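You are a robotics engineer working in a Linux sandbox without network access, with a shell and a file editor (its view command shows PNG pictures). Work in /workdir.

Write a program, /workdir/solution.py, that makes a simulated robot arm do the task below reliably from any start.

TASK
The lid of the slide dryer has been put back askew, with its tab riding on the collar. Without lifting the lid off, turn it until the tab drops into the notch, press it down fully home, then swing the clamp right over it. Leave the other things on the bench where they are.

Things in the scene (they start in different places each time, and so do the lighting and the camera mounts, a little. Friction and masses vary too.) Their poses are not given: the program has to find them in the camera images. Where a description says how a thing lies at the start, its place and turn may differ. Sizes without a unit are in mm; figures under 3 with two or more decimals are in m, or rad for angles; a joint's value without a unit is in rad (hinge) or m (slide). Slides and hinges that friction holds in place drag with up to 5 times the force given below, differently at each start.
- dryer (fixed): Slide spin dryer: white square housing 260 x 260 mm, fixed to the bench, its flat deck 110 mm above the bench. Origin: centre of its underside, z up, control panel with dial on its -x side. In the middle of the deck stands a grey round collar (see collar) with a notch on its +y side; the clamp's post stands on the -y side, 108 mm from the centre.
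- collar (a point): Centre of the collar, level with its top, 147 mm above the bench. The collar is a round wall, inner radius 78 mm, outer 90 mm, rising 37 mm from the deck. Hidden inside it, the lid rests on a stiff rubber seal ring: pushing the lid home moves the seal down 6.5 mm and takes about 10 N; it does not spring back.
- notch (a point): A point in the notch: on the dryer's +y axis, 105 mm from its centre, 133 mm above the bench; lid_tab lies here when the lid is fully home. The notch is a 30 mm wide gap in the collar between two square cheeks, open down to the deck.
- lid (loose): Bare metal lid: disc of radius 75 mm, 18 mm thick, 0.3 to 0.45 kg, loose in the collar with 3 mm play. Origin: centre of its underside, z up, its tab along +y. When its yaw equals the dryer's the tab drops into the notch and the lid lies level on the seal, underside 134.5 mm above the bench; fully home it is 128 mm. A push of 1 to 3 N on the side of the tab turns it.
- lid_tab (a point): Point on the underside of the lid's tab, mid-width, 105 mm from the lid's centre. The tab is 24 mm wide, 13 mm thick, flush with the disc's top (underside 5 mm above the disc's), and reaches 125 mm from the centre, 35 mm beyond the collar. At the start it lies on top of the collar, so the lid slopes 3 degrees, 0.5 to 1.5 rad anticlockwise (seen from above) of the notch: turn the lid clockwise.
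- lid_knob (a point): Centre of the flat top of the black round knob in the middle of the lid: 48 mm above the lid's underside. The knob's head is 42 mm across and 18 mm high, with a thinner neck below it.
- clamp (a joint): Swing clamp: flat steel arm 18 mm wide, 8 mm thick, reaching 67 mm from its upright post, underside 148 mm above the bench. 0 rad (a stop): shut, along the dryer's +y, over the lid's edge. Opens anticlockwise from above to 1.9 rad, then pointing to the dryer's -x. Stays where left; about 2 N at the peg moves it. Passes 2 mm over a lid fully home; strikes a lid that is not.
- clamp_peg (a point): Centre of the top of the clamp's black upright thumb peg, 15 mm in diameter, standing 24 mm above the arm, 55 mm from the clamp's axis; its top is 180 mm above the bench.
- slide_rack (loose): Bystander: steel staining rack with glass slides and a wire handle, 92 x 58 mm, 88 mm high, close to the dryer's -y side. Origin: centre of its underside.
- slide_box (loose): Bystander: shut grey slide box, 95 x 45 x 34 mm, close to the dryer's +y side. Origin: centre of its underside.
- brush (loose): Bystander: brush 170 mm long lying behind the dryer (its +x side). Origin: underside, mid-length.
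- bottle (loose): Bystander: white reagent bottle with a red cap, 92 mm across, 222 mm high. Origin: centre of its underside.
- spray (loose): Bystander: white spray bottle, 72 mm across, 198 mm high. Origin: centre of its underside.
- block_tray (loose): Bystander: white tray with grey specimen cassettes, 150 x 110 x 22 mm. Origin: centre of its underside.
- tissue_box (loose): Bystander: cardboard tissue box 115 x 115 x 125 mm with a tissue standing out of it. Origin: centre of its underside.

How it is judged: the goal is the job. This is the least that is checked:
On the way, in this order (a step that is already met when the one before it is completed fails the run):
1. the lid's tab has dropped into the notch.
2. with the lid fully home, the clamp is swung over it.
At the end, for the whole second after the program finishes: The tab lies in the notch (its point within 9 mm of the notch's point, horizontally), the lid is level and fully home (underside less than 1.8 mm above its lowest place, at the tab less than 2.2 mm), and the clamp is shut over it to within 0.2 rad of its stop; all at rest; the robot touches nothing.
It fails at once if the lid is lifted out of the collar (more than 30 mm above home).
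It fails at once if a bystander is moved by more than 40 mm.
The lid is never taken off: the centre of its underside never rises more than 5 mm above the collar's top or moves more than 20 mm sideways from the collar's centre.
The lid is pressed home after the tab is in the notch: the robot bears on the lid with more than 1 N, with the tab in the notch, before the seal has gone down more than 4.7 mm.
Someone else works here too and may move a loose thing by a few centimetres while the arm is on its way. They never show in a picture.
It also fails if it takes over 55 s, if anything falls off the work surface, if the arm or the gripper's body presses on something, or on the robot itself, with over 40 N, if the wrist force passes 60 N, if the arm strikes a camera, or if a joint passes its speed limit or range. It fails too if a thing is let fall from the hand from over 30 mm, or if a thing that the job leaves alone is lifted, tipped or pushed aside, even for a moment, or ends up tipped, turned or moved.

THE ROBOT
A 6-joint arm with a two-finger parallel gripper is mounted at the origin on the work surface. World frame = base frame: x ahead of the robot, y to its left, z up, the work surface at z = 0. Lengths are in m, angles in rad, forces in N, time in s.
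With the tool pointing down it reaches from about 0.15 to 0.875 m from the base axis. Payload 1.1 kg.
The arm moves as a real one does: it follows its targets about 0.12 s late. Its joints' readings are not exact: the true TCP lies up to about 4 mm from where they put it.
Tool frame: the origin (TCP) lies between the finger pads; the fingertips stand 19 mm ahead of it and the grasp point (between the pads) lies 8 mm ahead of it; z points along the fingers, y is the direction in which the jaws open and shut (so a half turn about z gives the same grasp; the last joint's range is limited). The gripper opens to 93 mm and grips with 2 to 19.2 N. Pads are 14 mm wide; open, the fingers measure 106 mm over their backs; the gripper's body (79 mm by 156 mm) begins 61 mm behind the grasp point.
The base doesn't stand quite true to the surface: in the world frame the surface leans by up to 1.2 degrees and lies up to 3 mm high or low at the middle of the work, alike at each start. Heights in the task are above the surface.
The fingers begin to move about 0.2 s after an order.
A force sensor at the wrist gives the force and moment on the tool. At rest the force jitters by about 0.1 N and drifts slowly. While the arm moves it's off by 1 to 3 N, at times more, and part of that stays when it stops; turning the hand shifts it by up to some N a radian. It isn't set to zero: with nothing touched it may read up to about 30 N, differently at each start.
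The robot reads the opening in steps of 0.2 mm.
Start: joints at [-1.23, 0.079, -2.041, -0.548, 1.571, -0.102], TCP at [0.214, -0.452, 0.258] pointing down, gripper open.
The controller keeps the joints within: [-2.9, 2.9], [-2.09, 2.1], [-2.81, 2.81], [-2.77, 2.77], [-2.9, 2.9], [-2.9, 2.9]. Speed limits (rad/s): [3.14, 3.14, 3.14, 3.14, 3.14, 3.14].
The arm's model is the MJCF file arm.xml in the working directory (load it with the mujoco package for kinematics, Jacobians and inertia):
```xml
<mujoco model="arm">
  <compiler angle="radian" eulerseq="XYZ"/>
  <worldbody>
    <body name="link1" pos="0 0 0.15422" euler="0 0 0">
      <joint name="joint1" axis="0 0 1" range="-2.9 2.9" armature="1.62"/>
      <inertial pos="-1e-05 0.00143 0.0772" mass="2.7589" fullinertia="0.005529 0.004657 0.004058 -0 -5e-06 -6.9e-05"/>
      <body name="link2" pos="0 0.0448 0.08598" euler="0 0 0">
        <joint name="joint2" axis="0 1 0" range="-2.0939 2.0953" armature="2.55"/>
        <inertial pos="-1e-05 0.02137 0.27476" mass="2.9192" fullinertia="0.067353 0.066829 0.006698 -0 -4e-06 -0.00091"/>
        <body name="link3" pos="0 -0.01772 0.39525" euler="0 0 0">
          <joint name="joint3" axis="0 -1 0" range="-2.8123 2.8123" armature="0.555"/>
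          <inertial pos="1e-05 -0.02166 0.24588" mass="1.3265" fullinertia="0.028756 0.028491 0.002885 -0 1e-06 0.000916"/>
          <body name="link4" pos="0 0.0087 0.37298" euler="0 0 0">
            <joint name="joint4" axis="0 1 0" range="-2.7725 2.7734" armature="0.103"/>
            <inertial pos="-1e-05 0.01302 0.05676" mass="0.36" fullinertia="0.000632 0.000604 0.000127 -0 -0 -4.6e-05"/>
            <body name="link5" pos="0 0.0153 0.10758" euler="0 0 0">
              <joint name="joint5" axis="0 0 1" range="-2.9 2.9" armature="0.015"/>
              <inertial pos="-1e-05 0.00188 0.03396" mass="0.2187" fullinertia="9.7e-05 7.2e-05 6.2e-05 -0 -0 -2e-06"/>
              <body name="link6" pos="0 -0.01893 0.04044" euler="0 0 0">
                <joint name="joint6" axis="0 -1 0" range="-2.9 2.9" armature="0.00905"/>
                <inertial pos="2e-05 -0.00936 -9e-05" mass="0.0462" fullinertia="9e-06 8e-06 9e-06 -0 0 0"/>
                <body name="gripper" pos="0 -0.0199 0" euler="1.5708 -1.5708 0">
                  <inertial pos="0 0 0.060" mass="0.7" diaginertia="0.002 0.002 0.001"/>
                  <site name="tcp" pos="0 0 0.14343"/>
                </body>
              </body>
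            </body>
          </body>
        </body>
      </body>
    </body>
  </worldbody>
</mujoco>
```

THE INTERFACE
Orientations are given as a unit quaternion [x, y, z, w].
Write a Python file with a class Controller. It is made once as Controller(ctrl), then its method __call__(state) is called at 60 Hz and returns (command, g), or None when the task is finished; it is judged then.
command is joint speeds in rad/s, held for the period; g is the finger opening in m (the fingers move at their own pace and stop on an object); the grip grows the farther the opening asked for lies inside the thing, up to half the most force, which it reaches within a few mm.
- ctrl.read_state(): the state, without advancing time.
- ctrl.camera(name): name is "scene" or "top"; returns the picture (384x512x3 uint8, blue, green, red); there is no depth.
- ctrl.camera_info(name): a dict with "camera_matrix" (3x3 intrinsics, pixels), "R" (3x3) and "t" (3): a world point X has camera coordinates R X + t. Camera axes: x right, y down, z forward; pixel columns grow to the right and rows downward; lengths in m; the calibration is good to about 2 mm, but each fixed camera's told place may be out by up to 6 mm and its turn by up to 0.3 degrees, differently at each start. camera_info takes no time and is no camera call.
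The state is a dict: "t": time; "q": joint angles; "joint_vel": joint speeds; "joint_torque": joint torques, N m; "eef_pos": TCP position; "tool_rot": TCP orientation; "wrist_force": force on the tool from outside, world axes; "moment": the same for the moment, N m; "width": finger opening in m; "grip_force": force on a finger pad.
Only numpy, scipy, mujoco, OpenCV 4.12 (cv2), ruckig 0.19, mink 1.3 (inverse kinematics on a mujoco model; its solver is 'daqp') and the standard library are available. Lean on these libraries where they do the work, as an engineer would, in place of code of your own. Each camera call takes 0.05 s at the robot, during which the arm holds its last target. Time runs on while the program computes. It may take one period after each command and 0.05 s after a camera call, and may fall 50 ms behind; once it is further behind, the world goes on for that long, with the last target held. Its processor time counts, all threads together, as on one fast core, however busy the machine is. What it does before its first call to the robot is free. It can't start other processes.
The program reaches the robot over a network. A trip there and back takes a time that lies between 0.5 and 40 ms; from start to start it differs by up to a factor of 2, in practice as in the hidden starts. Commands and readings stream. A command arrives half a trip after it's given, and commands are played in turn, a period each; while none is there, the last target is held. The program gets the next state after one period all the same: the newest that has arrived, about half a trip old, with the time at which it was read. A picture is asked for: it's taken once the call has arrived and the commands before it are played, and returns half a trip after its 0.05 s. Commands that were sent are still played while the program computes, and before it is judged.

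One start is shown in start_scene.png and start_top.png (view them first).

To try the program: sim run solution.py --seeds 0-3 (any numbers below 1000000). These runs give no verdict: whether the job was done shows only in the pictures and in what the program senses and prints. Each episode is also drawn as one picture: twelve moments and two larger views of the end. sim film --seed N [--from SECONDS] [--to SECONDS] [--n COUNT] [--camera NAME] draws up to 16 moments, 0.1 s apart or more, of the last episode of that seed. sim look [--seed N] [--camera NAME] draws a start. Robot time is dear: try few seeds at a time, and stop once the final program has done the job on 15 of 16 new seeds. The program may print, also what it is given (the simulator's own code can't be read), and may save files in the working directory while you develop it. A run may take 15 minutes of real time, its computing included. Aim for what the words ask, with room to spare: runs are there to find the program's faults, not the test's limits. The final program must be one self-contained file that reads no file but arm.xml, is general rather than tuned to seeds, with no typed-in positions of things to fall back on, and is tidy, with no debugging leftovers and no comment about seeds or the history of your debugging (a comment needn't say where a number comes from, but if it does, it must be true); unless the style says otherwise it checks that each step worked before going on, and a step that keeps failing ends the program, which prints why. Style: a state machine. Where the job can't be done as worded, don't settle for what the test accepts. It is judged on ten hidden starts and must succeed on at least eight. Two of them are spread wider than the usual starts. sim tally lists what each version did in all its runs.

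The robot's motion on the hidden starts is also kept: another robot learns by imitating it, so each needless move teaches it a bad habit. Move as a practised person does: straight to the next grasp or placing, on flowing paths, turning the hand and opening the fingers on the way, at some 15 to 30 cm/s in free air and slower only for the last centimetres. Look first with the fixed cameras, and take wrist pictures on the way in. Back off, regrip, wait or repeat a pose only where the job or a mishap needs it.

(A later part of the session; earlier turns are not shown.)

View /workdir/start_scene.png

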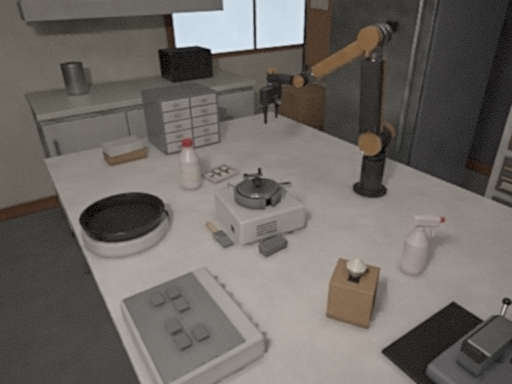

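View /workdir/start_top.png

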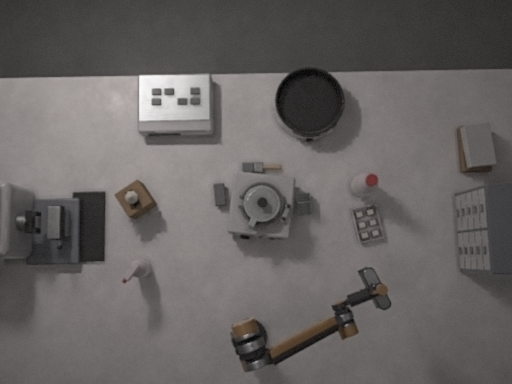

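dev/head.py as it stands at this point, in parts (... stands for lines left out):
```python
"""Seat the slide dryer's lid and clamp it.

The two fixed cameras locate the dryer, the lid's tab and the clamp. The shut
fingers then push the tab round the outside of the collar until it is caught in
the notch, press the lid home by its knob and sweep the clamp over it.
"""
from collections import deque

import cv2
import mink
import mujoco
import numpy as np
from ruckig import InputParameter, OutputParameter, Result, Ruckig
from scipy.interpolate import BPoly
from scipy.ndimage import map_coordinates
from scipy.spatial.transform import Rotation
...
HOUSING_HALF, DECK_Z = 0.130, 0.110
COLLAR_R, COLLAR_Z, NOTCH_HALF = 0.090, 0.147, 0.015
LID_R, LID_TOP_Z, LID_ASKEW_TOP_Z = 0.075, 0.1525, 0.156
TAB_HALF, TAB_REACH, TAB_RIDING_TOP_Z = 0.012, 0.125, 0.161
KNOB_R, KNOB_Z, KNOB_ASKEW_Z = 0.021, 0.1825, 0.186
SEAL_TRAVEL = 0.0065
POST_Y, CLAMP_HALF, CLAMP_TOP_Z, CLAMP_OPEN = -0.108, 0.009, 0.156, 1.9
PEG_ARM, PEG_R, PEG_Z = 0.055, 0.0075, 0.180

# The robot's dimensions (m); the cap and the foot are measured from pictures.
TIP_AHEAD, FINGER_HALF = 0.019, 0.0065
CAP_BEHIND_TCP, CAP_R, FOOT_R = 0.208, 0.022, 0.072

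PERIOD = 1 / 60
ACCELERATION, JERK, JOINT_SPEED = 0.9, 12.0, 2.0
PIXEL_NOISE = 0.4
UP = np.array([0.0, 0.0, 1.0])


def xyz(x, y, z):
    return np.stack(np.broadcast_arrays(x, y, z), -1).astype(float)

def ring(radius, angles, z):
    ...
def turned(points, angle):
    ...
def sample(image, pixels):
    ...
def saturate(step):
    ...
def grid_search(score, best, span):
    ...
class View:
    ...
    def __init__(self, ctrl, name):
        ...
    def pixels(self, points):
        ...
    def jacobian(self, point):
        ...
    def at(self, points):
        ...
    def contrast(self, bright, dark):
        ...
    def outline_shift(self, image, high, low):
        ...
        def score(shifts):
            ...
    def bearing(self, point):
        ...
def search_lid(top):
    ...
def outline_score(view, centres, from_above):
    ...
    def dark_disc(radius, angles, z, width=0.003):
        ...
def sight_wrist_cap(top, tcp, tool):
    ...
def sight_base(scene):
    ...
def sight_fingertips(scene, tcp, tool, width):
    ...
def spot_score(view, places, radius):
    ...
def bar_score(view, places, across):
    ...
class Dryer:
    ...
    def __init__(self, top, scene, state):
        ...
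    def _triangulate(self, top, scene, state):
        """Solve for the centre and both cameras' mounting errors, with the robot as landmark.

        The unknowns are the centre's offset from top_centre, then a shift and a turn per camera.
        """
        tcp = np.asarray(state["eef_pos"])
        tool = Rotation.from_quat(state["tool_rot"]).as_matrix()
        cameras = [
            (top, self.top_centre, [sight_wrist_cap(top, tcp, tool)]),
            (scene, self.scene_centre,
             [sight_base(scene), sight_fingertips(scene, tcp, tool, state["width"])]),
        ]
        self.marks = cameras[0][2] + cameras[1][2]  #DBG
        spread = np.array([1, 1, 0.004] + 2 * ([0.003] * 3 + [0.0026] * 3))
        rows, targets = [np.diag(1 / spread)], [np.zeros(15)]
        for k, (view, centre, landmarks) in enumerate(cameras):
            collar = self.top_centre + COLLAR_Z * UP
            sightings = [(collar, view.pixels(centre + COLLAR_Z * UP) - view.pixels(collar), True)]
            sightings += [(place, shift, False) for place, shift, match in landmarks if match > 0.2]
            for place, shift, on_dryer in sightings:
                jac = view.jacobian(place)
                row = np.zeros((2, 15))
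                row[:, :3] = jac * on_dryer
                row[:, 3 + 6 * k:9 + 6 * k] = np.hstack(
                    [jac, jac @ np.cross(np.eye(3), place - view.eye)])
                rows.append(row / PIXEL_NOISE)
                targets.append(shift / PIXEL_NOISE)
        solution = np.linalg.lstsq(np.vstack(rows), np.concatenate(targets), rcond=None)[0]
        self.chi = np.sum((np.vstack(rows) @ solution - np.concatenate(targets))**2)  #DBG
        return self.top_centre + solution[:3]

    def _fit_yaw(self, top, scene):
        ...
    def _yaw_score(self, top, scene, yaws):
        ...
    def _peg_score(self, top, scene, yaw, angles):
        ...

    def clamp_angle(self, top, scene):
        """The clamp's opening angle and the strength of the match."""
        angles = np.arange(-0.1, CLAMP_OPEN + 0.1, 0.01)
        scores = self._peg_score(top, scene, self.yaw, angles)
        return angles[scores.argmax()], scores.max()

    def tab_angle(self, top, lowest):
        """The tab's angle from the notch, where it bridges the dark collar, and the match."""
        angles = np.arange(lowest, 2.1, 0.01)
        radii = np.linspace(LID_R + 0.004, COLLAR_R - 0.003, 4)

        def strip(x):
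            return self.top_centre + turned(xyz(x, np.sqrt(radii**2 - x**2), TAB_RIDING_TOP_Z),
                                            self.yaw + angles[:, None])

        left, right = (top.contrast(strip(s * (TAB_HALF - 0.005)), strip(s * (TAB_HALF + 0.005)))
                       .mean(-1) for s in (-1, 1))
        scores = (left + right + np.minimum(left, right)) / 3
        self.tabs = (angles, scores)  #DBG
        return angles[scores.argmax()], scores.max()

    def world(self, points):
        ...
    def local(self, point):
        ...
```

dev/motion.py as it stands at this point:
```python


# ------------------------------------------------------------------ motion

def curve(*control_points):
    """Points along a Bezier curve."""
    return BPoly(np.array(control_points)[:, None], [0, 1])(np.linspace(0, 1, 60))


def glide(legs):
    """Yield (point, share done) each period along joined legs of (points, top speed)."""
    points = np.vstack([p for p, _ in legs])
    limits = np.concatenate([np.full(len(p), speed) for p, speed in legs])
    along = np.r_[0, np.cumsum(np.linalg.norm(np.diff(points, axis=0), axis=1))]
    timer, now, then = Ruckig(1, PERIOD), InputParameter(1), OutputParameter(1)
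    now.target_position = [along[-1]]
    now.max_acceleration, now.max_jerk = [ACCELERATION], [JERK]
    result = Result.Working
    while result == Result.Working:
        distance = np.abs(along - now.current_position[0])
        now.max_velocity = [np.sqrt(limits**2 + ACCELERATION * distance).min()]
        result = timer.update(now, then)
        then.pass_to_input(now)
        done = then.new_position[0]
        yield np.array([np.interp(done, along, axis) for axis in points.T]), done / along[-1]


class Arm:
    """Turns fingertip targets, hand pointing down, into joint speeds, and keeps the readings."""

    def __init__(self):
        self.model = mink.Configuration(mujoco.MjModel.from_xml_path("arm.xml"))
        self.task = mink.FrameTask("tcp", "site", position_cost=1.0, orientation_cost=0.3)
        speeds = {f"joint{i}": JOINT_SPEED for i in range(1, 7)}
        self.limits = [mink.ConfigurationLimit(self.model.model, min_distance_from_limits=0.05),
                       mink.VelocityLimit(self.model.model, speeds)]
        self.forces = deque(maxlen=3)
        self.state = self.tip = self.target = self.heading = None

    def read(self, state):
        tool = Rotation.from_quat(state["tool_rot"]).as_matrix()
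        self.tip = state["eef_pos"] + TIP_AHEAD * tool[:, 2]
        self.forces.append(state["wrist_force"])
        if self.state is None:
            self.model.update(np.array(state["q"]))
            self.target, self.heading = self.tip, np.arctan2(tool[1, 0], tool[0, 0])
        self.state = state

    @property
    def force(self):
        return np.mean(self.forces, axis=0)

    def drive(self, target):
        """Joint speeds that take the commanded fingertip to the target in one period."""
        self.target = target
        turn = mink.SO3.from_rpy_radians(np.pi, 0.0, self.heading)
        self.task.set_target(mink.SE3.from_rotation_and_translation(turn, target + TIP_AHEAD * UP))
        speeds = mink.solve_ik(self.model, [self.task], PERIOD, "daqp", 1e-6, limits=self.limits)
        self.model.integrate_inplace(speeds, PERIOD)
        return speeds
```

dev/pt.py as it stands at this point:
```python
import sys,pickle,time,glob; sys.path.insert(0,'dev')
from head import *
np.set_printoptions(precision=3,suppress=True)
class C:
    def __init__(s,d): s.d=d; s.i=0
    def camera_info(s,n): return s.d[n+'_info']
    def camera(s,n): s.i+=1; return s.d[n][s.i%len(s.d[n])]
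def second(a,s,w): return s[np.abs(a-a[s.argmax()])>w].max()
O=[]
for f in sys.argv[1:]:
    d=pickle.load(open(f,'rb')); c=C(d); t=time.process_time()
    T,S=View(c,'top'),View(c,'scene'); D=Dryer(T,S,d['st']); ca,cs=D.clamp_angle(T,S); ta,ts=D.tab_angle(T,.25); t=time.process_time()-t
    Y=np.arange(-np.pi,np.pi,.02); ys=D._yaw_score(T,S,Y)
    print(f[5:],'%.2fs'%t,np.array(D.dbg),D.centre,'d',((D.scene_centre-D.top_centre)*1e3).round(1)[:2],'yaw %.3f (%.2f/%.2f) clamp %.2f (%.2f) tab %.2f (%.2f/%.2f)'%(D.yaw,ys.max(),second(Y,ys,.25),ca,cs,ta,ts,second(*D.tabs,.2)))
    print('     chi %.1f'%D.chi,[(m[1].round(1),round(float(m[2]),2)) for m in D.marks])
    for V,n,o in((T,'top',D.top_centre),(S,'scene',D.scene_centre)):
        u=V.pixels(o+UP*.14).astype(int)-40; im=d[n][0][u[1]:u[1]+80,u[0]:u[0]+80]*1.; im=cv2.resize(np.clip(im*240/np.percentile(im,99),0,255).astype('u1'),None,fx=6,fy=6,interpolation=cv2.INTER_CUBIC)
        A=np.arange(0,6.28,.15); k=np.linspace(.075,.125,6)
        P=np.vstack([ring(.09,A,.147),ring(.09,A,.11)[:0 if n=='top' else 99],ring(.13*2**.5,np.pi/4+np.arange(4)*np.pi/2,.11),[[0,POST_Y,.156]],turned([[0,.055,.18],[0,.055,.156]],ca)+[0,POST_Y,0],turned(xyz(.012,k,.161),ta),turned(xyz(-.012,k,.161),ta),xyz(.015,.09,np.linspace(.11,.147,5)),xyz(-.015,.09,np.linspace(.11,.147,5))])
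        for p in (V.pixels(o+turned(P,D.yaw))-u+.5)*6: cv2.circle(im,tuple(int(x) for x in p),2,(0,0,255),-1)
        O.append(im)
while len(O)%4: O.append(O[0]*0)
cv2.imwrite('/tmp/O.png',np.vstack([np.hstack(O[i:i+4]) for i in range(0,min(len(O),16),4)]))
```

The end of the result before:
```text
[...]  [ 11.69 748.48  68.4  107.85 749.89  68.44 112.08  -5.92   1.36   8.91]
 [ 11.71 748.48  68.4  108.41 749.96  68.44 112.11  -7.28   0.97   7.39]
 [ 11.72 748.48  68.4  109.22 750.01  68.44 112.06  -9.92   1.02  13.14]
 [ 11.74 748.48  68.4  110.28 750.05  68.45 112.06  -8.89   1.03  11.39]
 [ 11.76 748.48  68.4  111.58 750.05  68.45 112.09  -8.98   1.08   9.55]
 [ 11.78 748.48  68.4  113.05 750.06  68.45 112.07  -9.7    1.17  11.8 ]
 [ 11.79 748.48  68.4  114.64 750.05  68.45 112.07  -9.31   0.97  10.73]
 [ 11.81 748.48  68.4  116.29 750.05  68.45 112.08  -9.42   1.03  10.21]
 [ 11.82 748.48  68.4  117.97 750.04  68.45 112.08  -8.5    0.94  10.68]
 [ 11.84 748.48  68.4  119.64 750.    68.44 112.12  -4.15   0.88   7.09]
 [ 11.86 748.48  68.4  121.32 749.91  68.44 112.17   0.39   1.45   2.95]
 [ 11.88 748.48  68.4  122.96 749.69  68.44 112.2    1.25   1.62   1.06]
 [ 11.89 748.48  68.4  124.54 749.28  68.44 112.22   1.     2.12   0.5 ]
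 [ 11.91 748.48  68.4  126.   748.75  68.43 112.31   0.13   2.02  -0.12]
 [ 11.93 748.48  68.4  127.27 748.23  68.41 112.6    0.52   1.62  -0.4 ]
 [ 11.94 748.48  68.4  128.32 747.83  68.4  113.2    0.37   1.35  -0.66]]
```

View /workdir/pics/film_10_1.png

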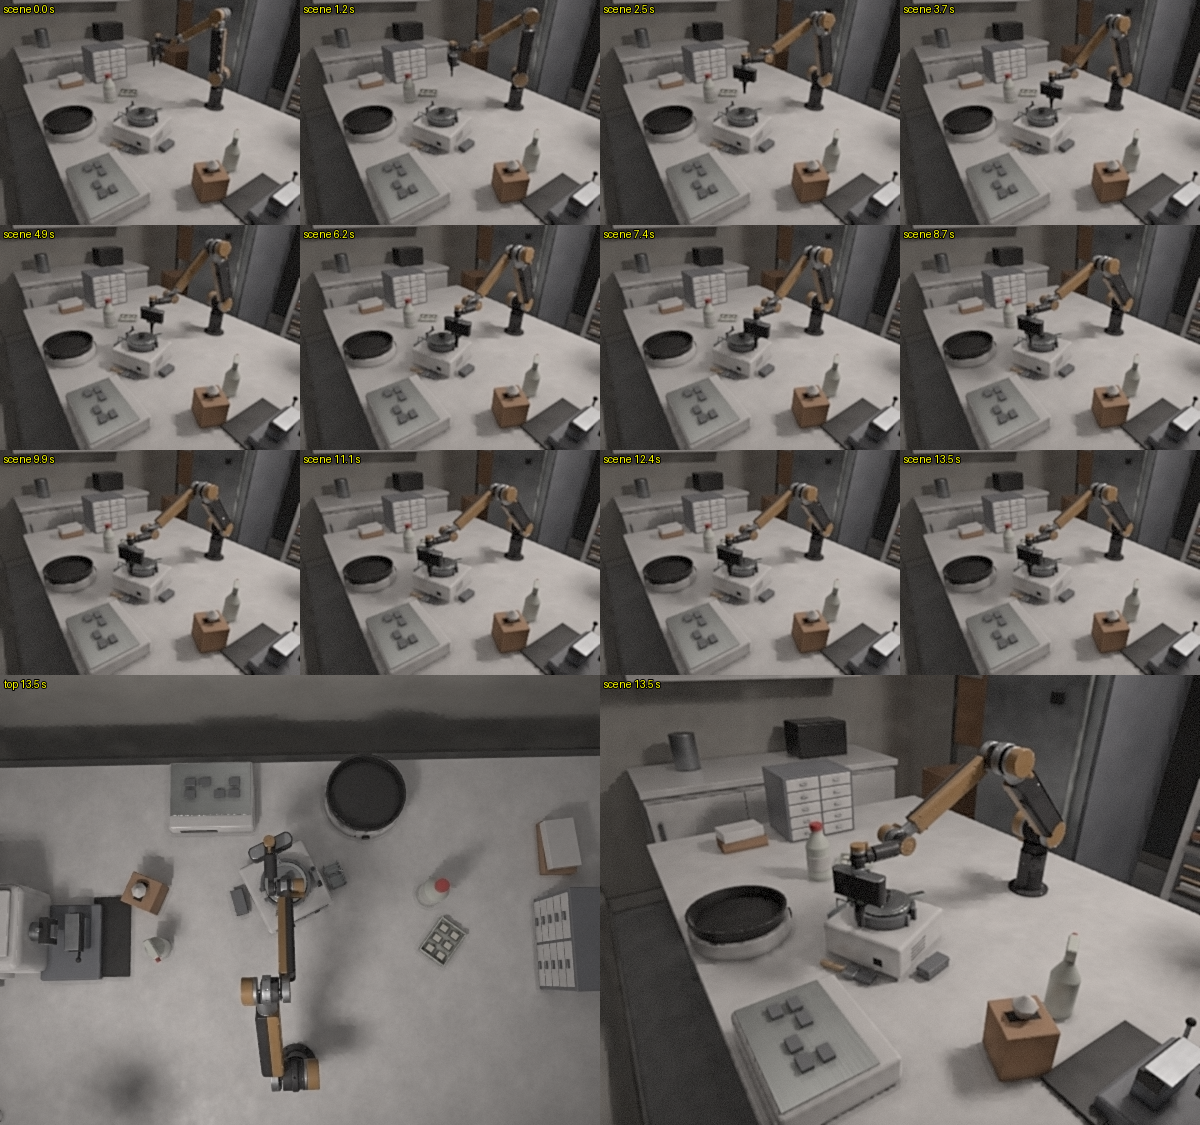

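```bash
cd /workdir; python - <<'E'
s=open('dev/head.py').read()
s=s.replace('= 0.208, 0.022','= 0.198, 0.022').replace('return self.top_centre + solution[:3]','return self.top_centre + xyz(*solution[:2], 0)').replace('[1, 1, 0.004]','[1, 1, 0.003]')
s=s.replace('TIP_AHEAD, FINGER_HALF = 0.019, 0.0065','TIP_AHEAD, FINGER_HALF, FINGER_CORNER = 0.019, 0.007, 0.010')
s=s.replace('''PERIOD = 1 / 60
ACCELERATION, JERK, JOINT_SPEED = 0.9, 12.0, 2.0
''','''# Motion (m, rad, s) and forces (N).
PERIOD = 1 / 60
ACCELERATION, JERK, JOINT_SPEED = 0.9, 12.0, 2.0
TRAVEL_SPEED, HOP_SPEED, PUSH_SPEED, MEET_SPEED, FEEL_SPEED = 0.30, 0.20, 0.10, 0.05, 0.018
TOUCH_FORCE, STOP_FORCE, BUMP_FORCE, PRESS_FORCE = 3.0, 4.0, 15.0, 53.0

MAX_TRIES = 3
''')
open('dev/head.py','w').write(s)
s=open('dev/motion.py').read()
s=s.replace('''        distance = np.abs(along - now.current_position[0])
        now.max_velocity = [np.sqrt(limits**2 + ACCELERATION * distance).min()]
''','''        now.max_velocity = [np.interp(now.current_position[0], along, limits)]
''').replace('''    timer, now''','''    limits = np.sqrt(limits**2 + ACCELERATION * np.abs(along - along[:, None])).min(axis=1)
    timer, now''')
open('dev/motion.py','w').write(s)
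E
cat > dev/task.py <<'E'


class Sweep:
    """A fingertip's arc that pushes a pivoted bar from a given angle to its stop at zero.

    Angles run anticlockwise from the dryer's +y; the pivot is at the fingertip's height.
    """

    def __init__(self, pivot, yaw, radius, bar_half, bar_angle, run_in, play=0.0):
        self.pivot, self.yaw, self.radius = pivot, yaw, radius
        self.side = np.copysign(1, bar_angle)
        self.stop = self.side * np.arcsin((bar_half + FINGER_HALF - play) / radius)
        meet = bar_angle + self.side * np.arcsin((bar_half + FINGER_CORNER) / radius)
        self.length = radius * abs(meet - self.stop)
        self.entry = self.length + run_in

    def point(self, to_go):
        """The place on the arc a given distance short of the stop."""
        angle = self.yaw + self.stop + self.side * to_go / self.radius
        return self.pivot + turned([0, self.radius, 0], angle)

    def to_go(self, point):
        x, y, _ = turned(point - self.pivot, -self.yaw - self.stop)
        return self.side * self.radius * np.arctan2(-x, y)

    def outward(self, point):
        offset = (point - self.pivot) * [1, 1, 0]
        return offset / np.linalg.norm(offset)

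    def forward(self, point):
        return self.side * np.cross(self.outward(point), UP)

    def legs(self):
        """Meet the bar gently, push it briskly, and feel for the stop."""
        marks = [self.entry, self.length + 0.004, self.length - 0.006, 0.008]
        marks = [*np.maximum(marks, marks[-1]), -STOP_WINDOW]
        speeds = [PUSH_SPEED, MEET_SPEED, PUSH_SPEED, FEEL_SPEED]
        return [(self.point(np.linspace(a, b, 40)), speed)
                for a, b, speed in zip(marks, marks[1:], speeds)]


# ------------------------------------------------------------------ task

class StepFailed(Exception):
    """A step's check did not pass."""


class Controller:
    """State machine: look -> turn_lid -> press_lid -> shut_clamp -> withdraw.

    Each state yields joint speeds and returns the next state. A failed check leads to
    recover, which uncovers the dryer, looks again and repeats the step.
    """

    def __init__(self, ctrl):
        cv2.setNumThreads(1)
        self.ctrl, self.arm = ctrl, Arm()
        self.dryer = self.tab = self.clamp = self.lookout = self.knob_start = self.knob_home = None
        self.relief = np.zeros(3)  # the short move that frees the fingers from what they last pushed
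        self.failures = Counter()
        self.failed_state = None
        self.enter(self.look)

    def __call__(self, state):
        self.arm.read(state)
        while self.state:
            try:
                return next(self.activity), 0.0
            except StopIteration as finished:
                self.enter(finished.value)
            except StepFailed as failure:
                self.enter(self.after_failure(failure))
        return None

    def enter(self, state):
        self.state, self.activity = state, state and state()

    def after_failure(self, failure):
        name = self.state.__name__
        self.failures[name] += 1
        print(f"{name} failed: {failure}")
        if self.state in (self.recover, self.withdraw):
            print("giving up: the hand cannot get clear")
            return None
        if self.failures[name] >= MAX_TRIES:
            print(f"giving up: {name} failed {MAX_TRIES} times")
            return None if self.state == self.look else self.withdraw
        if self.state == self.look:
            return self.look
        self.failed_state = self.state
        return self.recover

    # States

    def look(self):
        """Find the dryer once, and the tab and the clamp as they now lie."""
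        top, scene = View(self.ctrl, "top"), View(self.ctrl, "scene")
        if self.failed_state is None:
            self.dryer, self.lookout = Dryer(top, scene, self.arm.state), self.arm.target
            if not self.dryer.found:
                raise StepFailed("the dryer is not in the pictures")
        step = self.failed_state or self.turn_lid
        self.clamp, match = self.dryer.clamp_angle(top, scene)
        if match < 0.15:
            raise StepFailed("the clamp's peg is not in the pictures")
        if step == self.turn_lid:
            self.tab, match = self.dryer.tab_angle(top)
            if match < 0.2:
                raise StepFailed("the lid's tab is not in the picture")
        yield from self.hold(PERIOD)
        return step

    def turn_lid(self):
        """Push the tab's free end round the collar until the notch's far cheek stops it."""
        dryer, start = self.dryer, self.arm.target
        sweep = Sweep(dryer.world([0, 0, COLLAR_Z - 0.008]), dryer.yaw, TAB_REACH - 0.014,
                      TAB_HALF, self.tab, run_in=0.020, play=NOTCH_HALF - TAB_HALF)
        # Coming in low and from behind also catches a tab that was moved after the pictures.
        entry = sweep.point(sweep.entry)
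        behind = entry - 0.02 * sweep.forward(entry)
        wide = entry - 0.04 * sweep.forward(entry) + 0.03 * sweep.outward(entry)
        swoop = curve(start, xyz(*wide[:2], start[2] + 0.03), wide, behind, entry)
        yield from self.push(swoop, TRAVEL_SPEED, sweep, "tab", jam_force=15.0)
        return self.press_lid

    def press_lid(self):
        """Press on the knob until the seal has run its travel and stands firm."""
        arm = self.arm
        knob = self.dryer.world([0, 0, KNOB_Z])
        above = knob + 0.008 * UP
        legs = [(self.hop(above, KNOB_Z + 0.035), HOP_SPEED),
                (curve(above, knob - 0.02 * UP), 1.5 * FEEL_SPEED)]
        free = deque([arm.force], maxlen=15)
        for speeds in self.follow(legs):
            unloaded = np.median(free, axis=0)
            if arm.tip[2] < above[2] + 0.002 and (arm.force - unloaded)[2] > TOUCH_FORCE:
                break
            free.append(arm.force)
            yield speeds
        else:
            raise StepFailed("the fingers missed the knob")
        self.relief = 0.01 * UP
        if self.knob_start is None:
            self.knob_start = arm.tip[2]

        rest_height, rest_force, resting = arm.tip[2], 0.0, 0.0
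        while resting < 2.0 and self.knob_start - arm.tip[2] < 2 * SEAL_TRAVEL:
            load = arm.force - unloaded
            resting += PERIOD
            if arm.tip[2] < rest_height - 0.0003:
                rest_height, rest_force, resting = arm.tip[2], load[2], 0.0
            firm = load[2] > min(rest_force + 6.0, PRESS_FORCE - 2.0) and resting > 0.2
            if firm and self.knob_start - arm.tip[2] > SEAL_TRAVEL - 0.0012:
                self.knob_home = arm.tip[2]
                return self.shut_clamp
            # Ease off towards the force limit, and give way sideways so as not to skid.
            down = FEEL_SPEED * np.clip((PRESS_FORCE - np.linalg.norm(load)) / 25.0, -1, 1)
            sideways = np.clip(0.001 * load[:2], -FEEL_SPEED, FEEL_SPEED)
            yield arm.drive(arm.target + PERIOD * xyz(*sideways, -down))
        sunk = 1000 * (self.knob_start - arm.tip[2])
        raise StepFailed(f"the knob went down {sunk:.1f} mm instead of {1000 * SEAL_TRAVEL} mm")

    def shut_clamp(self):
        """Push the clamp's arm at its peg, just above the lid, until it meets its stop."""
        dryer = self.dryer
        bench = self.knob_home + SEAL_TRAVEL - KNOB_Z
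        sweep = Sweep(dryer.world([0, POST_Y, bench + COLLAR_Z + 0.004]), dryer.yaw,
                      PEG_ARM - 0.002, CLAMP_HALF, max(self.clamp, 0.0), run_in=0.014)
        entry = sweep.point(sweep.entry)
        hop = self.hop(entry, PEG_Z + 0.04, lead=0.006 * sweep.forward(entry))
        yield from self.push(hop, HOP_SPEED, sweep, "clamp", jam_force=25.0)
        print("done: tab in the notch, lid home, clamp at its stop")
        return self.withdraw

    def withdraw(self):
        """Lift the fingers clear."""
        arm = self.arm
        freed = arm.tip + self.relief
        path = curve(arm.target, freed, freed, xyz(*freed[:2], max(freed[2], KNOB_Z + 0.03)))
        yield from self.follow([(path, HOP_SPEED)])

    def recover(self):
        """Take the hand back out of the cameras' way."""
        yield from self.follow([(self.hop(self.lookout, self.lookout[2]), TRAVEL_SPEED)])
        self.relief = np.zeros(3)
        return self.look

    # Moves shared by the states

    def hold(self, seconds):
        for _ in range(round(seconds / PERIOD)):
            yield self.arm.drive(self.arm.target)

    def hop(self, goal, height, lead=0.0):
        """A path that frees the fingers, arches towards a height and comes down on a goal."""
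        freed, landing = self.arm.tip + self.relief, goal - lead
        rise, fall = xyz(*freed[:2], height), xyz(*landing[:2], height)
        crest = (rise + fall) / 2
        return np.vstack([curve(self.arm.target, freed, freed, rise, rise, crest),
                          curve(crest, fall, fall, landing, goal)])

    def follow(self, legs):
        """Follow legs, squaring the hand to the dryer on the way; fails on landing on something."""
        arm = self.arm
        heading, unloaded = arm.heading, arm.force[2]
        turn = (self.dryer.yaw + np.pi / 2) % np.pi - np.pi / 2 - heading
        for point, share in glide(legs):
            unloaded = min(unloaded, arm.force[2])
            arm.heading = heading + turn * np.sin(np.pi / 2 * min(share / 0.7, 1))**2
            yield arm.drive(point)

    def push(self, approach, speed, sweep, name, jam_force):
        """Approach, run a sweep, and check that it ends on a firm stop in the right place."""
        arm = self.arm
        free, drags, arrived = deque([arm.force], maxlen=20), deque([0.0], maxlen=20), False
        for speeds in chain(self.follow([(approach, speed), *sweep.legs()]), self.hold(0.2)):
            arrived = arrived or np.linalg.norm(arm.tip - approach[-1]) < 0.008
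            if not arrived:
                free.append(arm.force)
            load = arm.force - np.median(free, axis=0)
            if load[2] > BUMP_FORCE:
                self.relief = 0.01 * UP
                raise StepFailed(f"the fingers came down on something near the {name}")
            if arrived:
                forward, to_go = sweep.forward(arm.tip), sweep.to_go(arm.tip)
                self.relief = -0.01 * forward
                if to_go > STOP_WINDOW:
                    drags.append(-load @ forward)
                elif -load @ forward > np.median(drags) + STOP_FORCE:
                    return
                if np.linalg.norm(load) > jam_force:
                    raise StepFailed(f"the {name} jammed {1000 * to_go:.0f} mm short of its stop")
            yield speeds
        raise StepFailed(f"the {name} was not felt to stop")
E
sed -i 's/^from collections import deque/from collections import Counter, deque\nfrom itertools import chain/; s/^MAX_TRIES = 3/STOP_WINDOW = 0.011  # how far from its expected place a stop may be felt\nMAX_TRIES = 3/' dev/head.py
python - <<'E'
s=open('/workdir/dev/head.py').read()
s=s.replace('def tab_angle(self, top, lowest)','def tab_angle(self, top)').replace('np.arange(lowest, 2.1, 0.01)','np.arange(-0.5, 2.1, 0.01)')
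s=s.replace('''        self.tabs = (angles''','''        # The empty notch also breaks the collar, so a good match elsewhere comes first.
        elsewhere = np.where(np.abs(angles) > 0.12, scores, 0)
        if elsewhere.max() > 0.35:
            scores = elsewhere
        self.tabs = (angles''')
open('/workdir/dev/head.py','w').write(s)
E
sed -i 's/tab_angle(T,.25)/tab_angle(T)/' dev/pt.py
cat > dev/logtail.py <<'E'

import pickle
_Base=Controller
class _Rec:
    def __init__(s,c): s.c=c; s.d={}
    def camera_info(s,n): r=s.c.camera_info(n); s.d[n+'_info']=r; return r
    def camera(s,n): r=s.c.camera(n); s.d.setdefault(n,[r]); return r
class Controller(_Base):
    def __init__(s,c): s.L=[]; s.N=[]; super().__init__(_Rec(c))
    def enter(s,st):
        if s.dryer is not None:
            if s.state==s.look: print('id',s.id(),s.dryer.centre.round(3),'yaw %.2f tab %.2f clamp %.2f chi %.1f'%(s.dryer.yaw,s.tab,s.clamp,s.dryer.chi))
            else: print(' ',s.state.__name__,'ends t=%.2f'%s.arm.state['t'],(s.dryer.local(s.arm.tip)*1e3).round(1),'sunk %.1f'%(1e3*(s.knob_start-s.arm.tip[2])) if s.state==s.press_lid and s.knob_start else '')
        super().enter(st)
    def id(s): return '%05d'%(abs(s.ctrl.d['top_info']['t'][1])*1e7%1e5)
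    def __call__(s,st):
        s.ctrl.d.setdefault('st',st); r=super().__call__(st); D=s.dryer
        s.L.append(np.r_[st['t'],D.local(s.arm.target)*1e3,D.local(s.arm.tip)*1e3,turned(st['wrist_force']-s.ctrl.d['st']['wrist_force'],-D.yaw)]); s.N.append(s.state.__name__ if s.state else '')
        if r is None: s.ctrl.d.update(L=np.array(s.L),N=s.N); pickle.dump(s.ctrl.d,open('/workdir/data/r%s.pkl'%s.id(),'wb'))
        return r
E
cat > dev/build.sh <<'E'
cd /workdir; cat dev/head.py dev/motion.py dev/task.py | grep -v '#DBG' > solution.py; cat dev/head.py dev/motion.py dev/task.py dev/logtail.py > dev/logged.py
E
cat > dev/plot.py <<'E'
import sys,pickle,numpy as np,cv2
R=[]
for f in sys.argv[1:]:
    d=pickle.load(open(f,'rb')); L=d['L']; im=np.full((480,1900,3),255,'u1'); X=lambda t:t*1400/L[-1,0]
    pl=lambda x,y,c:cv2.polylines(im,[np.c_[x,y].astype('i4')],False,c,1,cv2.LINE_AA)
    for F in range(-20,61,10): pl([0,1400],[350-5*F]*2,(220,)*3); cv2.putText(im,f'{F}N/{150+F*2}mm',(0,350-5*F),0,.4,0)
    for t in range(int(L[-1,0])+1): pl([X(t)]*2,[0,480],(220,)*3)
    for k,c in zip((7,8,9),((0,0,255),(0,160,0),(255,0,0))): pl(X(L[:,0]),350-5*L[:,k],c)
    pl(X(L[:,0]),350-2.5*(L[:,6]-150),(0,0,0)); pl(X(L[:,0]),350-2.5*(L[:,3]-150),(150,)*3)
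    pl(X(L[4:,0]),470-np.linalg.norm(L[4:,4:7]-L[:-4,4:7],axis=1)*15/3,(200,0,200))
    for r in(21,90,125): cv2.circle(im,(1650,200),int(r*1.3),(180,)*3)
    cv2.circle(im,(1650+140,200),5,0); pl(1650-1.3*L[:,5],200-1.3*L[:,4],(0,0,255)); R.append(im)
cv2.imwrite('/tmp/P.png',np.vstack(R))
E
sh dev/build.sh; python dev/pt.py data/s?.pkl | grep pkl; sim run dev/logged.py --seeds 0-2; python dev/plot.py $(ls -tr data/r*.pkl | tail -3)
```

View /tmp/P.png

```text
s0.pkl 0.09s [0.609 0.482 0.443] [ 0.553 -0.034  0.   ] d [-12.  -2.] yaw -0.482 (2.63/1.23) clamp 1.54 (0.66) tab 1.22 (0.64/0.17)
s1.pkl 0.08s [0.667 0.456 0.432] [0.647 0.022 0.   ] d [17. -1.] yaw 0.443 (1.69/1.16) clamp 1.49 (0.66) tab 0.91 (0.64/0.38)
s2.pkl 0.04s [0.641 0.403 0.445] [0.595 0.031 0.   ] d [ 1. 18.] yaw -0.407 (2.43/1.19) clamp 1.38 (0.62) tab 0.55 (0.55/0.25)
s3.pkl 0.04s [0.644 0.438 0.42 ] [ 0.589 -0.017  0.   ] d [ 4. 14.] yaw 0.093 (2.29/1.15) clamp 1.67 (0.61) tab 0.65 (0.67/0.34)
s4.pkl 0.04s [0.573 0.514 0.43 ] [ 0.587 -0.078  0.   ] d [6. 1.] yaw -0.407 (2.31/0.89) clamp 1.69 (0.63) tab 0.66 (0.75/0.23)
s5.pkl 0.05s [0.679 0.443 0.462] [0.682 0.008 0.   ] d [ 5. -1.] yaw -0.212 (2.47/1.01) clamp 1.21 (0.65) tab 0.53 (0.59/0.40)
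s6.pkl 0.05s [0.757 0.425 0.458] [ 0.654 -0.051  0.   ] d [9. 8.] yaw -0.117 (2.02/0.76) clamp 1.62 (0.62) tab 0.82 (0.61/0.27)
s7.pkl 0.04s [0.592 0.548 0.431] [0.597 0.179 0.   ] d [-5.  6.] yaw -0.282 (2.39/0.99) clamp 1.73 (0.61) tab 1.32 (0.75/0.38)
seed 0: ran (12.21 s)
  peaks (forces smoothed over 0.04 s; joint_speed as a share of its limit): {'wrist_N': 38.39, 'joint_speed': 0.25}
  printed:
    id 83831 [ 0.553 -0.034  0.   ] yaw -0.49 tab 1.22 clamp 1.54 chi 4.6
      turn_lid ends t=4.65 [-17.4 110.2 139.7] 
      press_lid ends t=7.00 [  0.7   0.5 175.7] sunk 5.4
    done: tab in the notch, lid home, clamp at its stop
      shut_clamp ends t=10.23 [-16.8 -59.5 150.4] 
      withdraw ends t=10.90 [-26.7 -61.3 209.9] 
seed 1: ran (12.64 s)
  peaks (forces smoothed over 0.04 s; joint_speed as a share of its limit): {'wrist_N': 36.06, 'joint_speed': 0.25}
  printed:
    id 35362 [0.647 0.022 0.   ] yaw 0.44 tab 0.91 clamp 1.49 chi 9.8
      turn_lid ends t=4.46 [-17.4 109.3 139.6] 
      press_lid ends t=7.34 [  0.6  -0.3 176.6] sunk 5.3
    done: tab in the notch, lid home, clamp at its stop
      shut_clamp ends t=10.68 [-16.1 -60.7 154.5] 
      withdraw ends t=11.32 [-25.  -63.2 209.5] 
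seed 2: ran (11.67 s)
  peaks (forces smoothed over 0.04 s; joint_speed as a share of its limit): {'wrist_N': 35.49, 'joint_speed': 0.25}
  printed:
    id 38123 [0.595 0.03  0.   ] yaw -0.41 tab 0.55 clamp 1.38 chi 6.0
      turn_lid ends t=4.36 [-18.2 110.1 139.7] 
      press_lid ends t=6.74 [  0.7   0.4 176.4] sunk 5.7
    done: tab in the notch, lid home, clamp at its stop
      shut_clamp ends t=9.71 [-18.5 -58.  152.2] 
      withdraw ends t=10.36 [-26.8 -59.9 210.7] 
seed 0 drawn, picture: /workdir/pics/film_16_0.png
seed 1 drawn, picture: /workdir/pics/film_16_1.png
seed 2 drawn, picture: /workdir/pics/film_16_2.png
3 run
```

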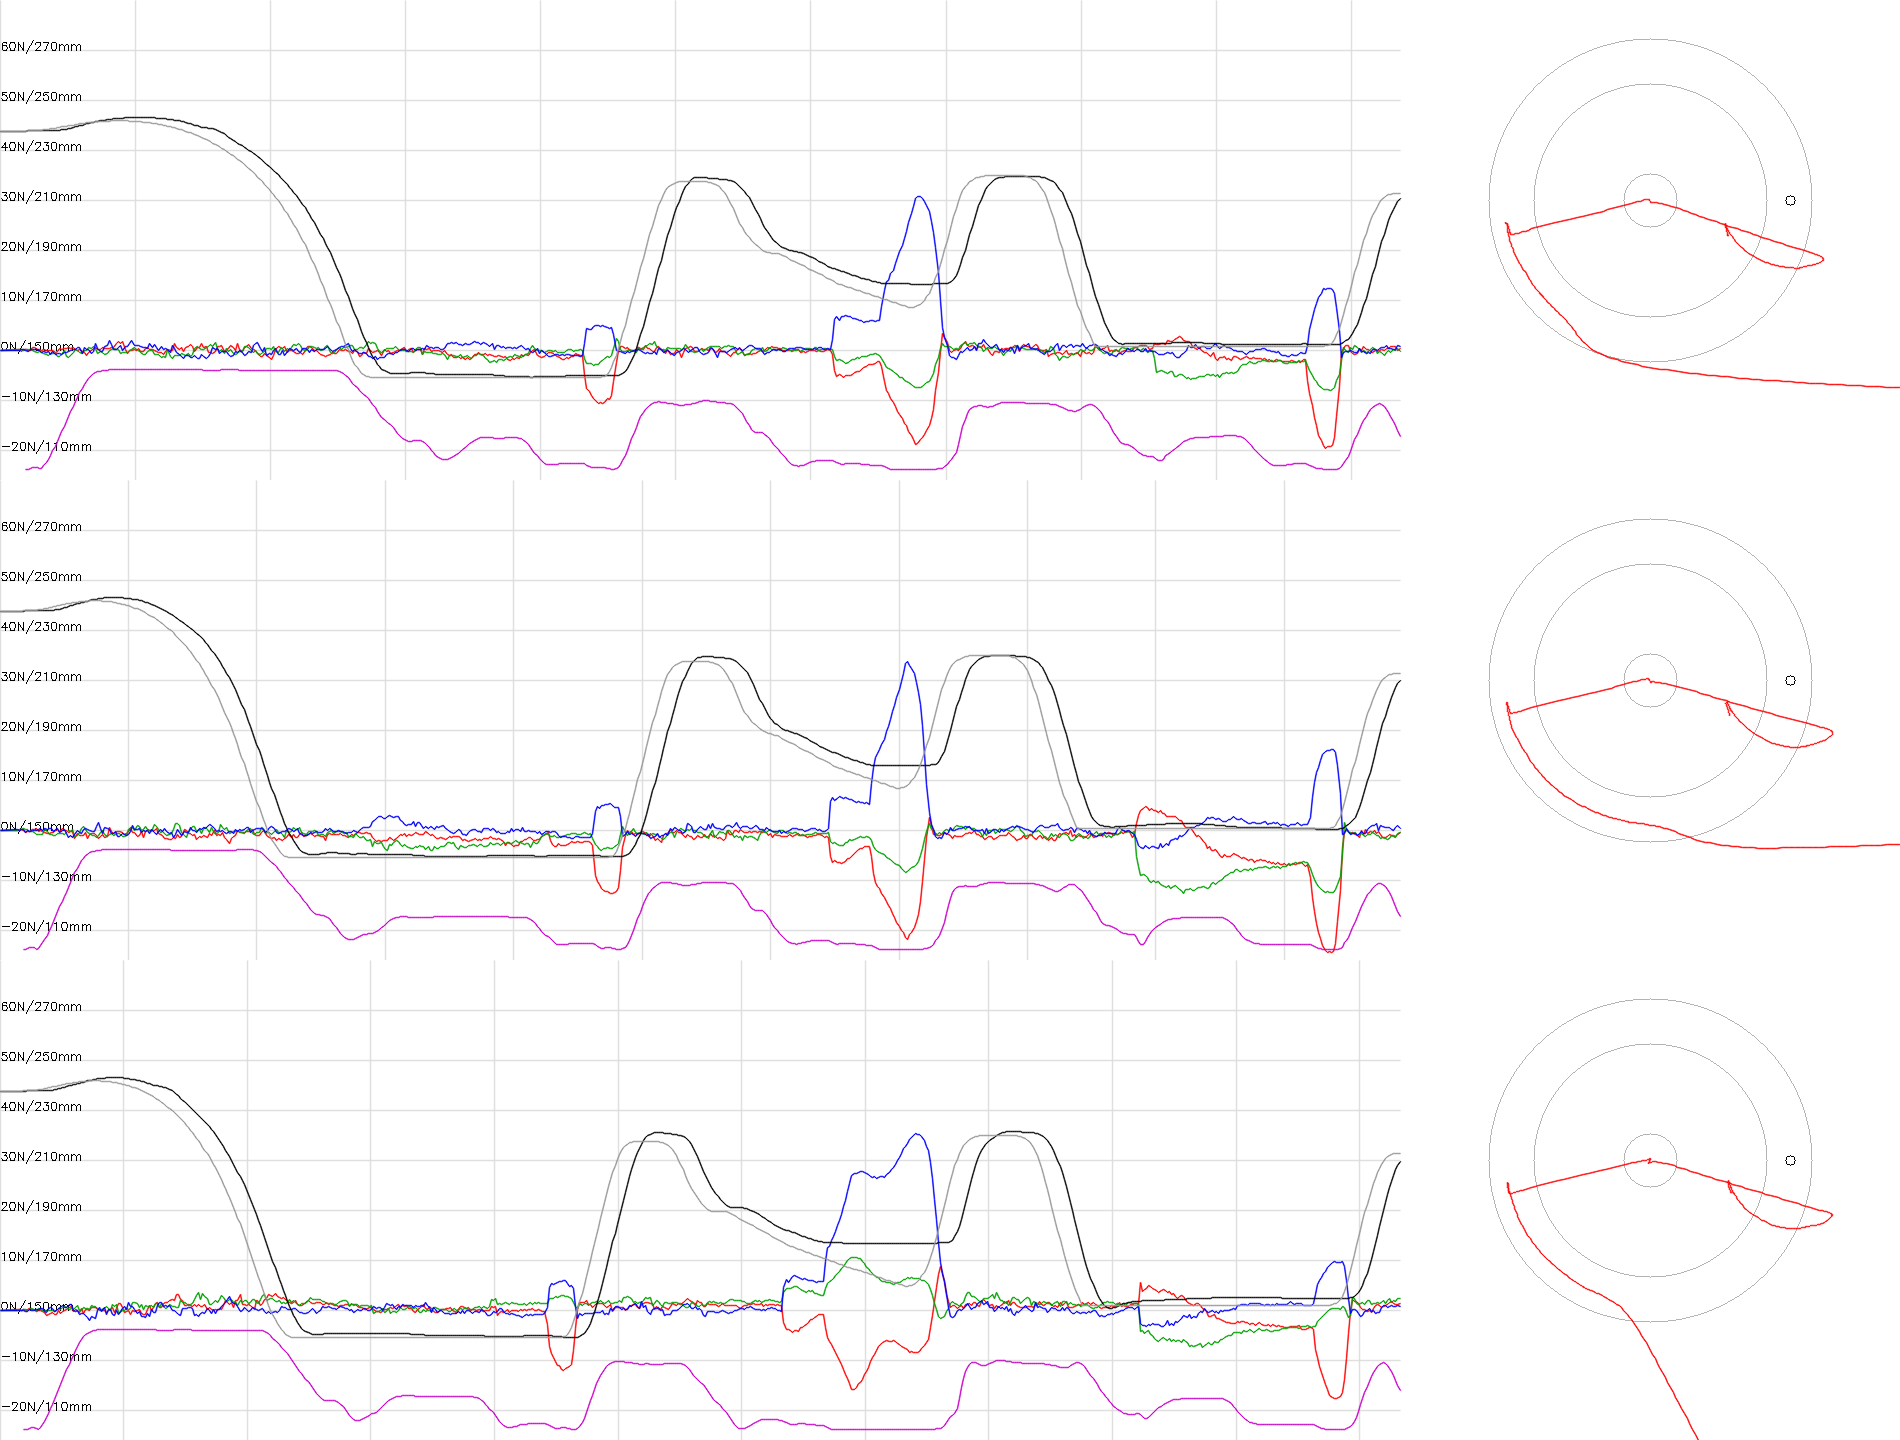

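```bash
cd /workdir; python -c "
import pickle,numpy as np
np.set_printoptions(precision=2,suppress=True,linewidth=150)
for f in ('35362','38123'):
  d=pickle.load(open(f'data/r{f}.pkl','rb'));L=d['L'];N=np.array(d['N']);i=np.where((N=='press_lid')&(L[:,6]<184)&(abs(L[:,5])<5))[0];print(L[i[:36]][:,[0,3,6,7,8,9]])"
```

View /workdir/pics/film_16_0.png

```text
[[  6.28 178.69 183.9    0.86   1.62   0.22]
 [  6.29 178.24 183.41   1.06   1.66  -0.09]
 [  6.31 177.79 182.92   0.98   1.51  -0.06]
 [  6.33 177.34 182.45   0.84   1.69  -0.23]
 [  6.34 176.89 182.18  -2.55   3.59   4.41]
 [  6.36 176.14 181.94  -3.93   4.35   6.12]
 [  6.38 175.84 181.67  -3.97   4.39   5.59]
 [  6.39 175.54 181.42  -4.05   4.39   6.14]
 [  6.41 175.24 181.14  -4.41   4.58   6.76]
 [  6.42 174.94 180.84  -4.04   4.76   6.85]
 [  6.44 174.64 180.51  -4.15   4.66   6.7 ]
 [  6.46 174.34 180.19  -4.34   4.54   6.53]
 [  6.47 174.04 179.88  -3.56   4.06   6.28]
 [  6.49 173.74 179.57  -3.59   3.83   6.09]
 [  6.51 173.44 179.28  -3.07   3.62   6.32]
 [  6.53 173.14 178.99  -2.82   3.42   6.17]
 [  6.54 172.84 178.73  -2.53   3.95   5.96]
 [  6.56 172.54 178.46  -1.98   3.65   5.91]
 [  6.58 172.24 178.21  -1.98   3.83   5.97]
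 [  6.59 171.94 177.97  -1.59   3.3    5.61]
 [  6.61 171.64 177.73  -1.37   3.27   5.42]
 [  6.62 171.34 177.5   -0.89   3.17   5.75]
 [  6.64 171.04 177.26  -0.98   2.99   5.76]
 [  6.66 170.74 177.03  -0.98   2.98   5.62]
 [  6.67 170.44 176.95  -3.57   4.32   9.63]
 [  6.69 170.14 176.92  -5.53   5.39  12.44]
 [  6.71 169.84 176.91  -6.29   5.75  12.68]
 [  6.72 169.54 176.89  -6.89   5.81  13.86]
 [  6.74 169.24 176.88  -7.72   6.36  14.68]
 [  6.76 168.94 176.86  -8.52   6.89  15.78]
 [  6.78 168.64 176.85  -9.32   7.29  16.81]
 [  6.79 168.34 176.83 -10.05   7.63  17.87]
 [  6.81 168.04 176.81 -10.82   8.29  19.12]
 [  6.83 167.74 176.8  -11.97   8.75  20.77]
 [  6.84 167.44 176.78 -12.99   9.28  21.9 ]
 [  6.86 167.14 176.76 -13.61   9.89  23.64]]
[[  6.12 178.72 183.59   0.08   0.18   0.22]
 [  6.14 178.27 183.11  -0.12   0.07   0.02]
 [  6.16 177.82 182.64  -0.92   0.     2.16]
 [  6.17 177.37 182.42  -4.13  -1.37   6.18]
 [  6.19 176.62 182.14  -5.38  -2.04   6.6 ]
 [  6.21 176.32 181.85  -4.95  -1.97   6.  ]
 [  6.22 176.02 181.57  -5.19  -2.     6.61]
 [  6.24 175.72 181.25  -5.48  -2.37   6.72]
 [  6.26 175.42 180.92  -5.07  -2.61   6.96]
 [  6.28 175.12 180.59  -5.12  -2.6    6.64]
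 [  6.29 174.82 180.26  -5.03  -2.16   6.73]
 [  6.31 174.52 179.94  -4.86  -1.96   6.35]
 [  6.33 174.22 179.63  -4.42  -1.91   6.37]
 [  6.34 173.92 179.34  -4.35  -1.56   6.15]
 [  6.36 173.62 179.06  -4.25  -1.67   5.84]
 [  6.38 173.32 178.79  -3.87  -1.29   5.85]
 [  6.39 173.02 178.53  -3.55  -1.3    5.5 ]
 [  6.41 172.72 178.28  -3.3   -1.4    5.66]
 [  6.42 172.42 178.03  -2.92  -1.18   5.69]
 [  6.44 172.12 177.79  -2.88  -0.86   5.96]
 [  6.46 171.82 177.55  -2.95  -0.96   5.82]
 [  6.47 171.52 177.31  -2.66  -0.79   5.72]
 [  6.49 171.22 177.08  -2.4   -0.95   5.82]
 [  6.51 170.92 176.84  -2.36  -1.03   5.84]
 [  6.53 170.62 176.63  -3.4   -1.62   8.73]
 [  6.54 170.32 176.6   -6.3   -2.69  11.81]
 [  6.56 170.02 176.57  -8.13  -3.43  13.64]
 [  6.58 169.72 176.56  -8.69  -3.78  13.89]
 [  6.59 169.42 176.55  -9.69  -3.92  15.24]
 [  6.61 169.12 176.53 -10.43  -4.38  15.87]
 [  6.62 168.82 176.52 -11.21  -4.78  17.4 ]
 [  6.64 168.52 176.5  -12.21  -4.94  18.49]
 [  6.66 168.22 176.49 -12.96  -5.45  19.77]
 [  6.67 167.92 176.47 -13.77  -5.57  20.92]
 [  6.69 167.62 176.45 -14.6   -6.02  22.37]
 [  6.71 167.32 176.43 -15.17  -6.3   23.77]]
```

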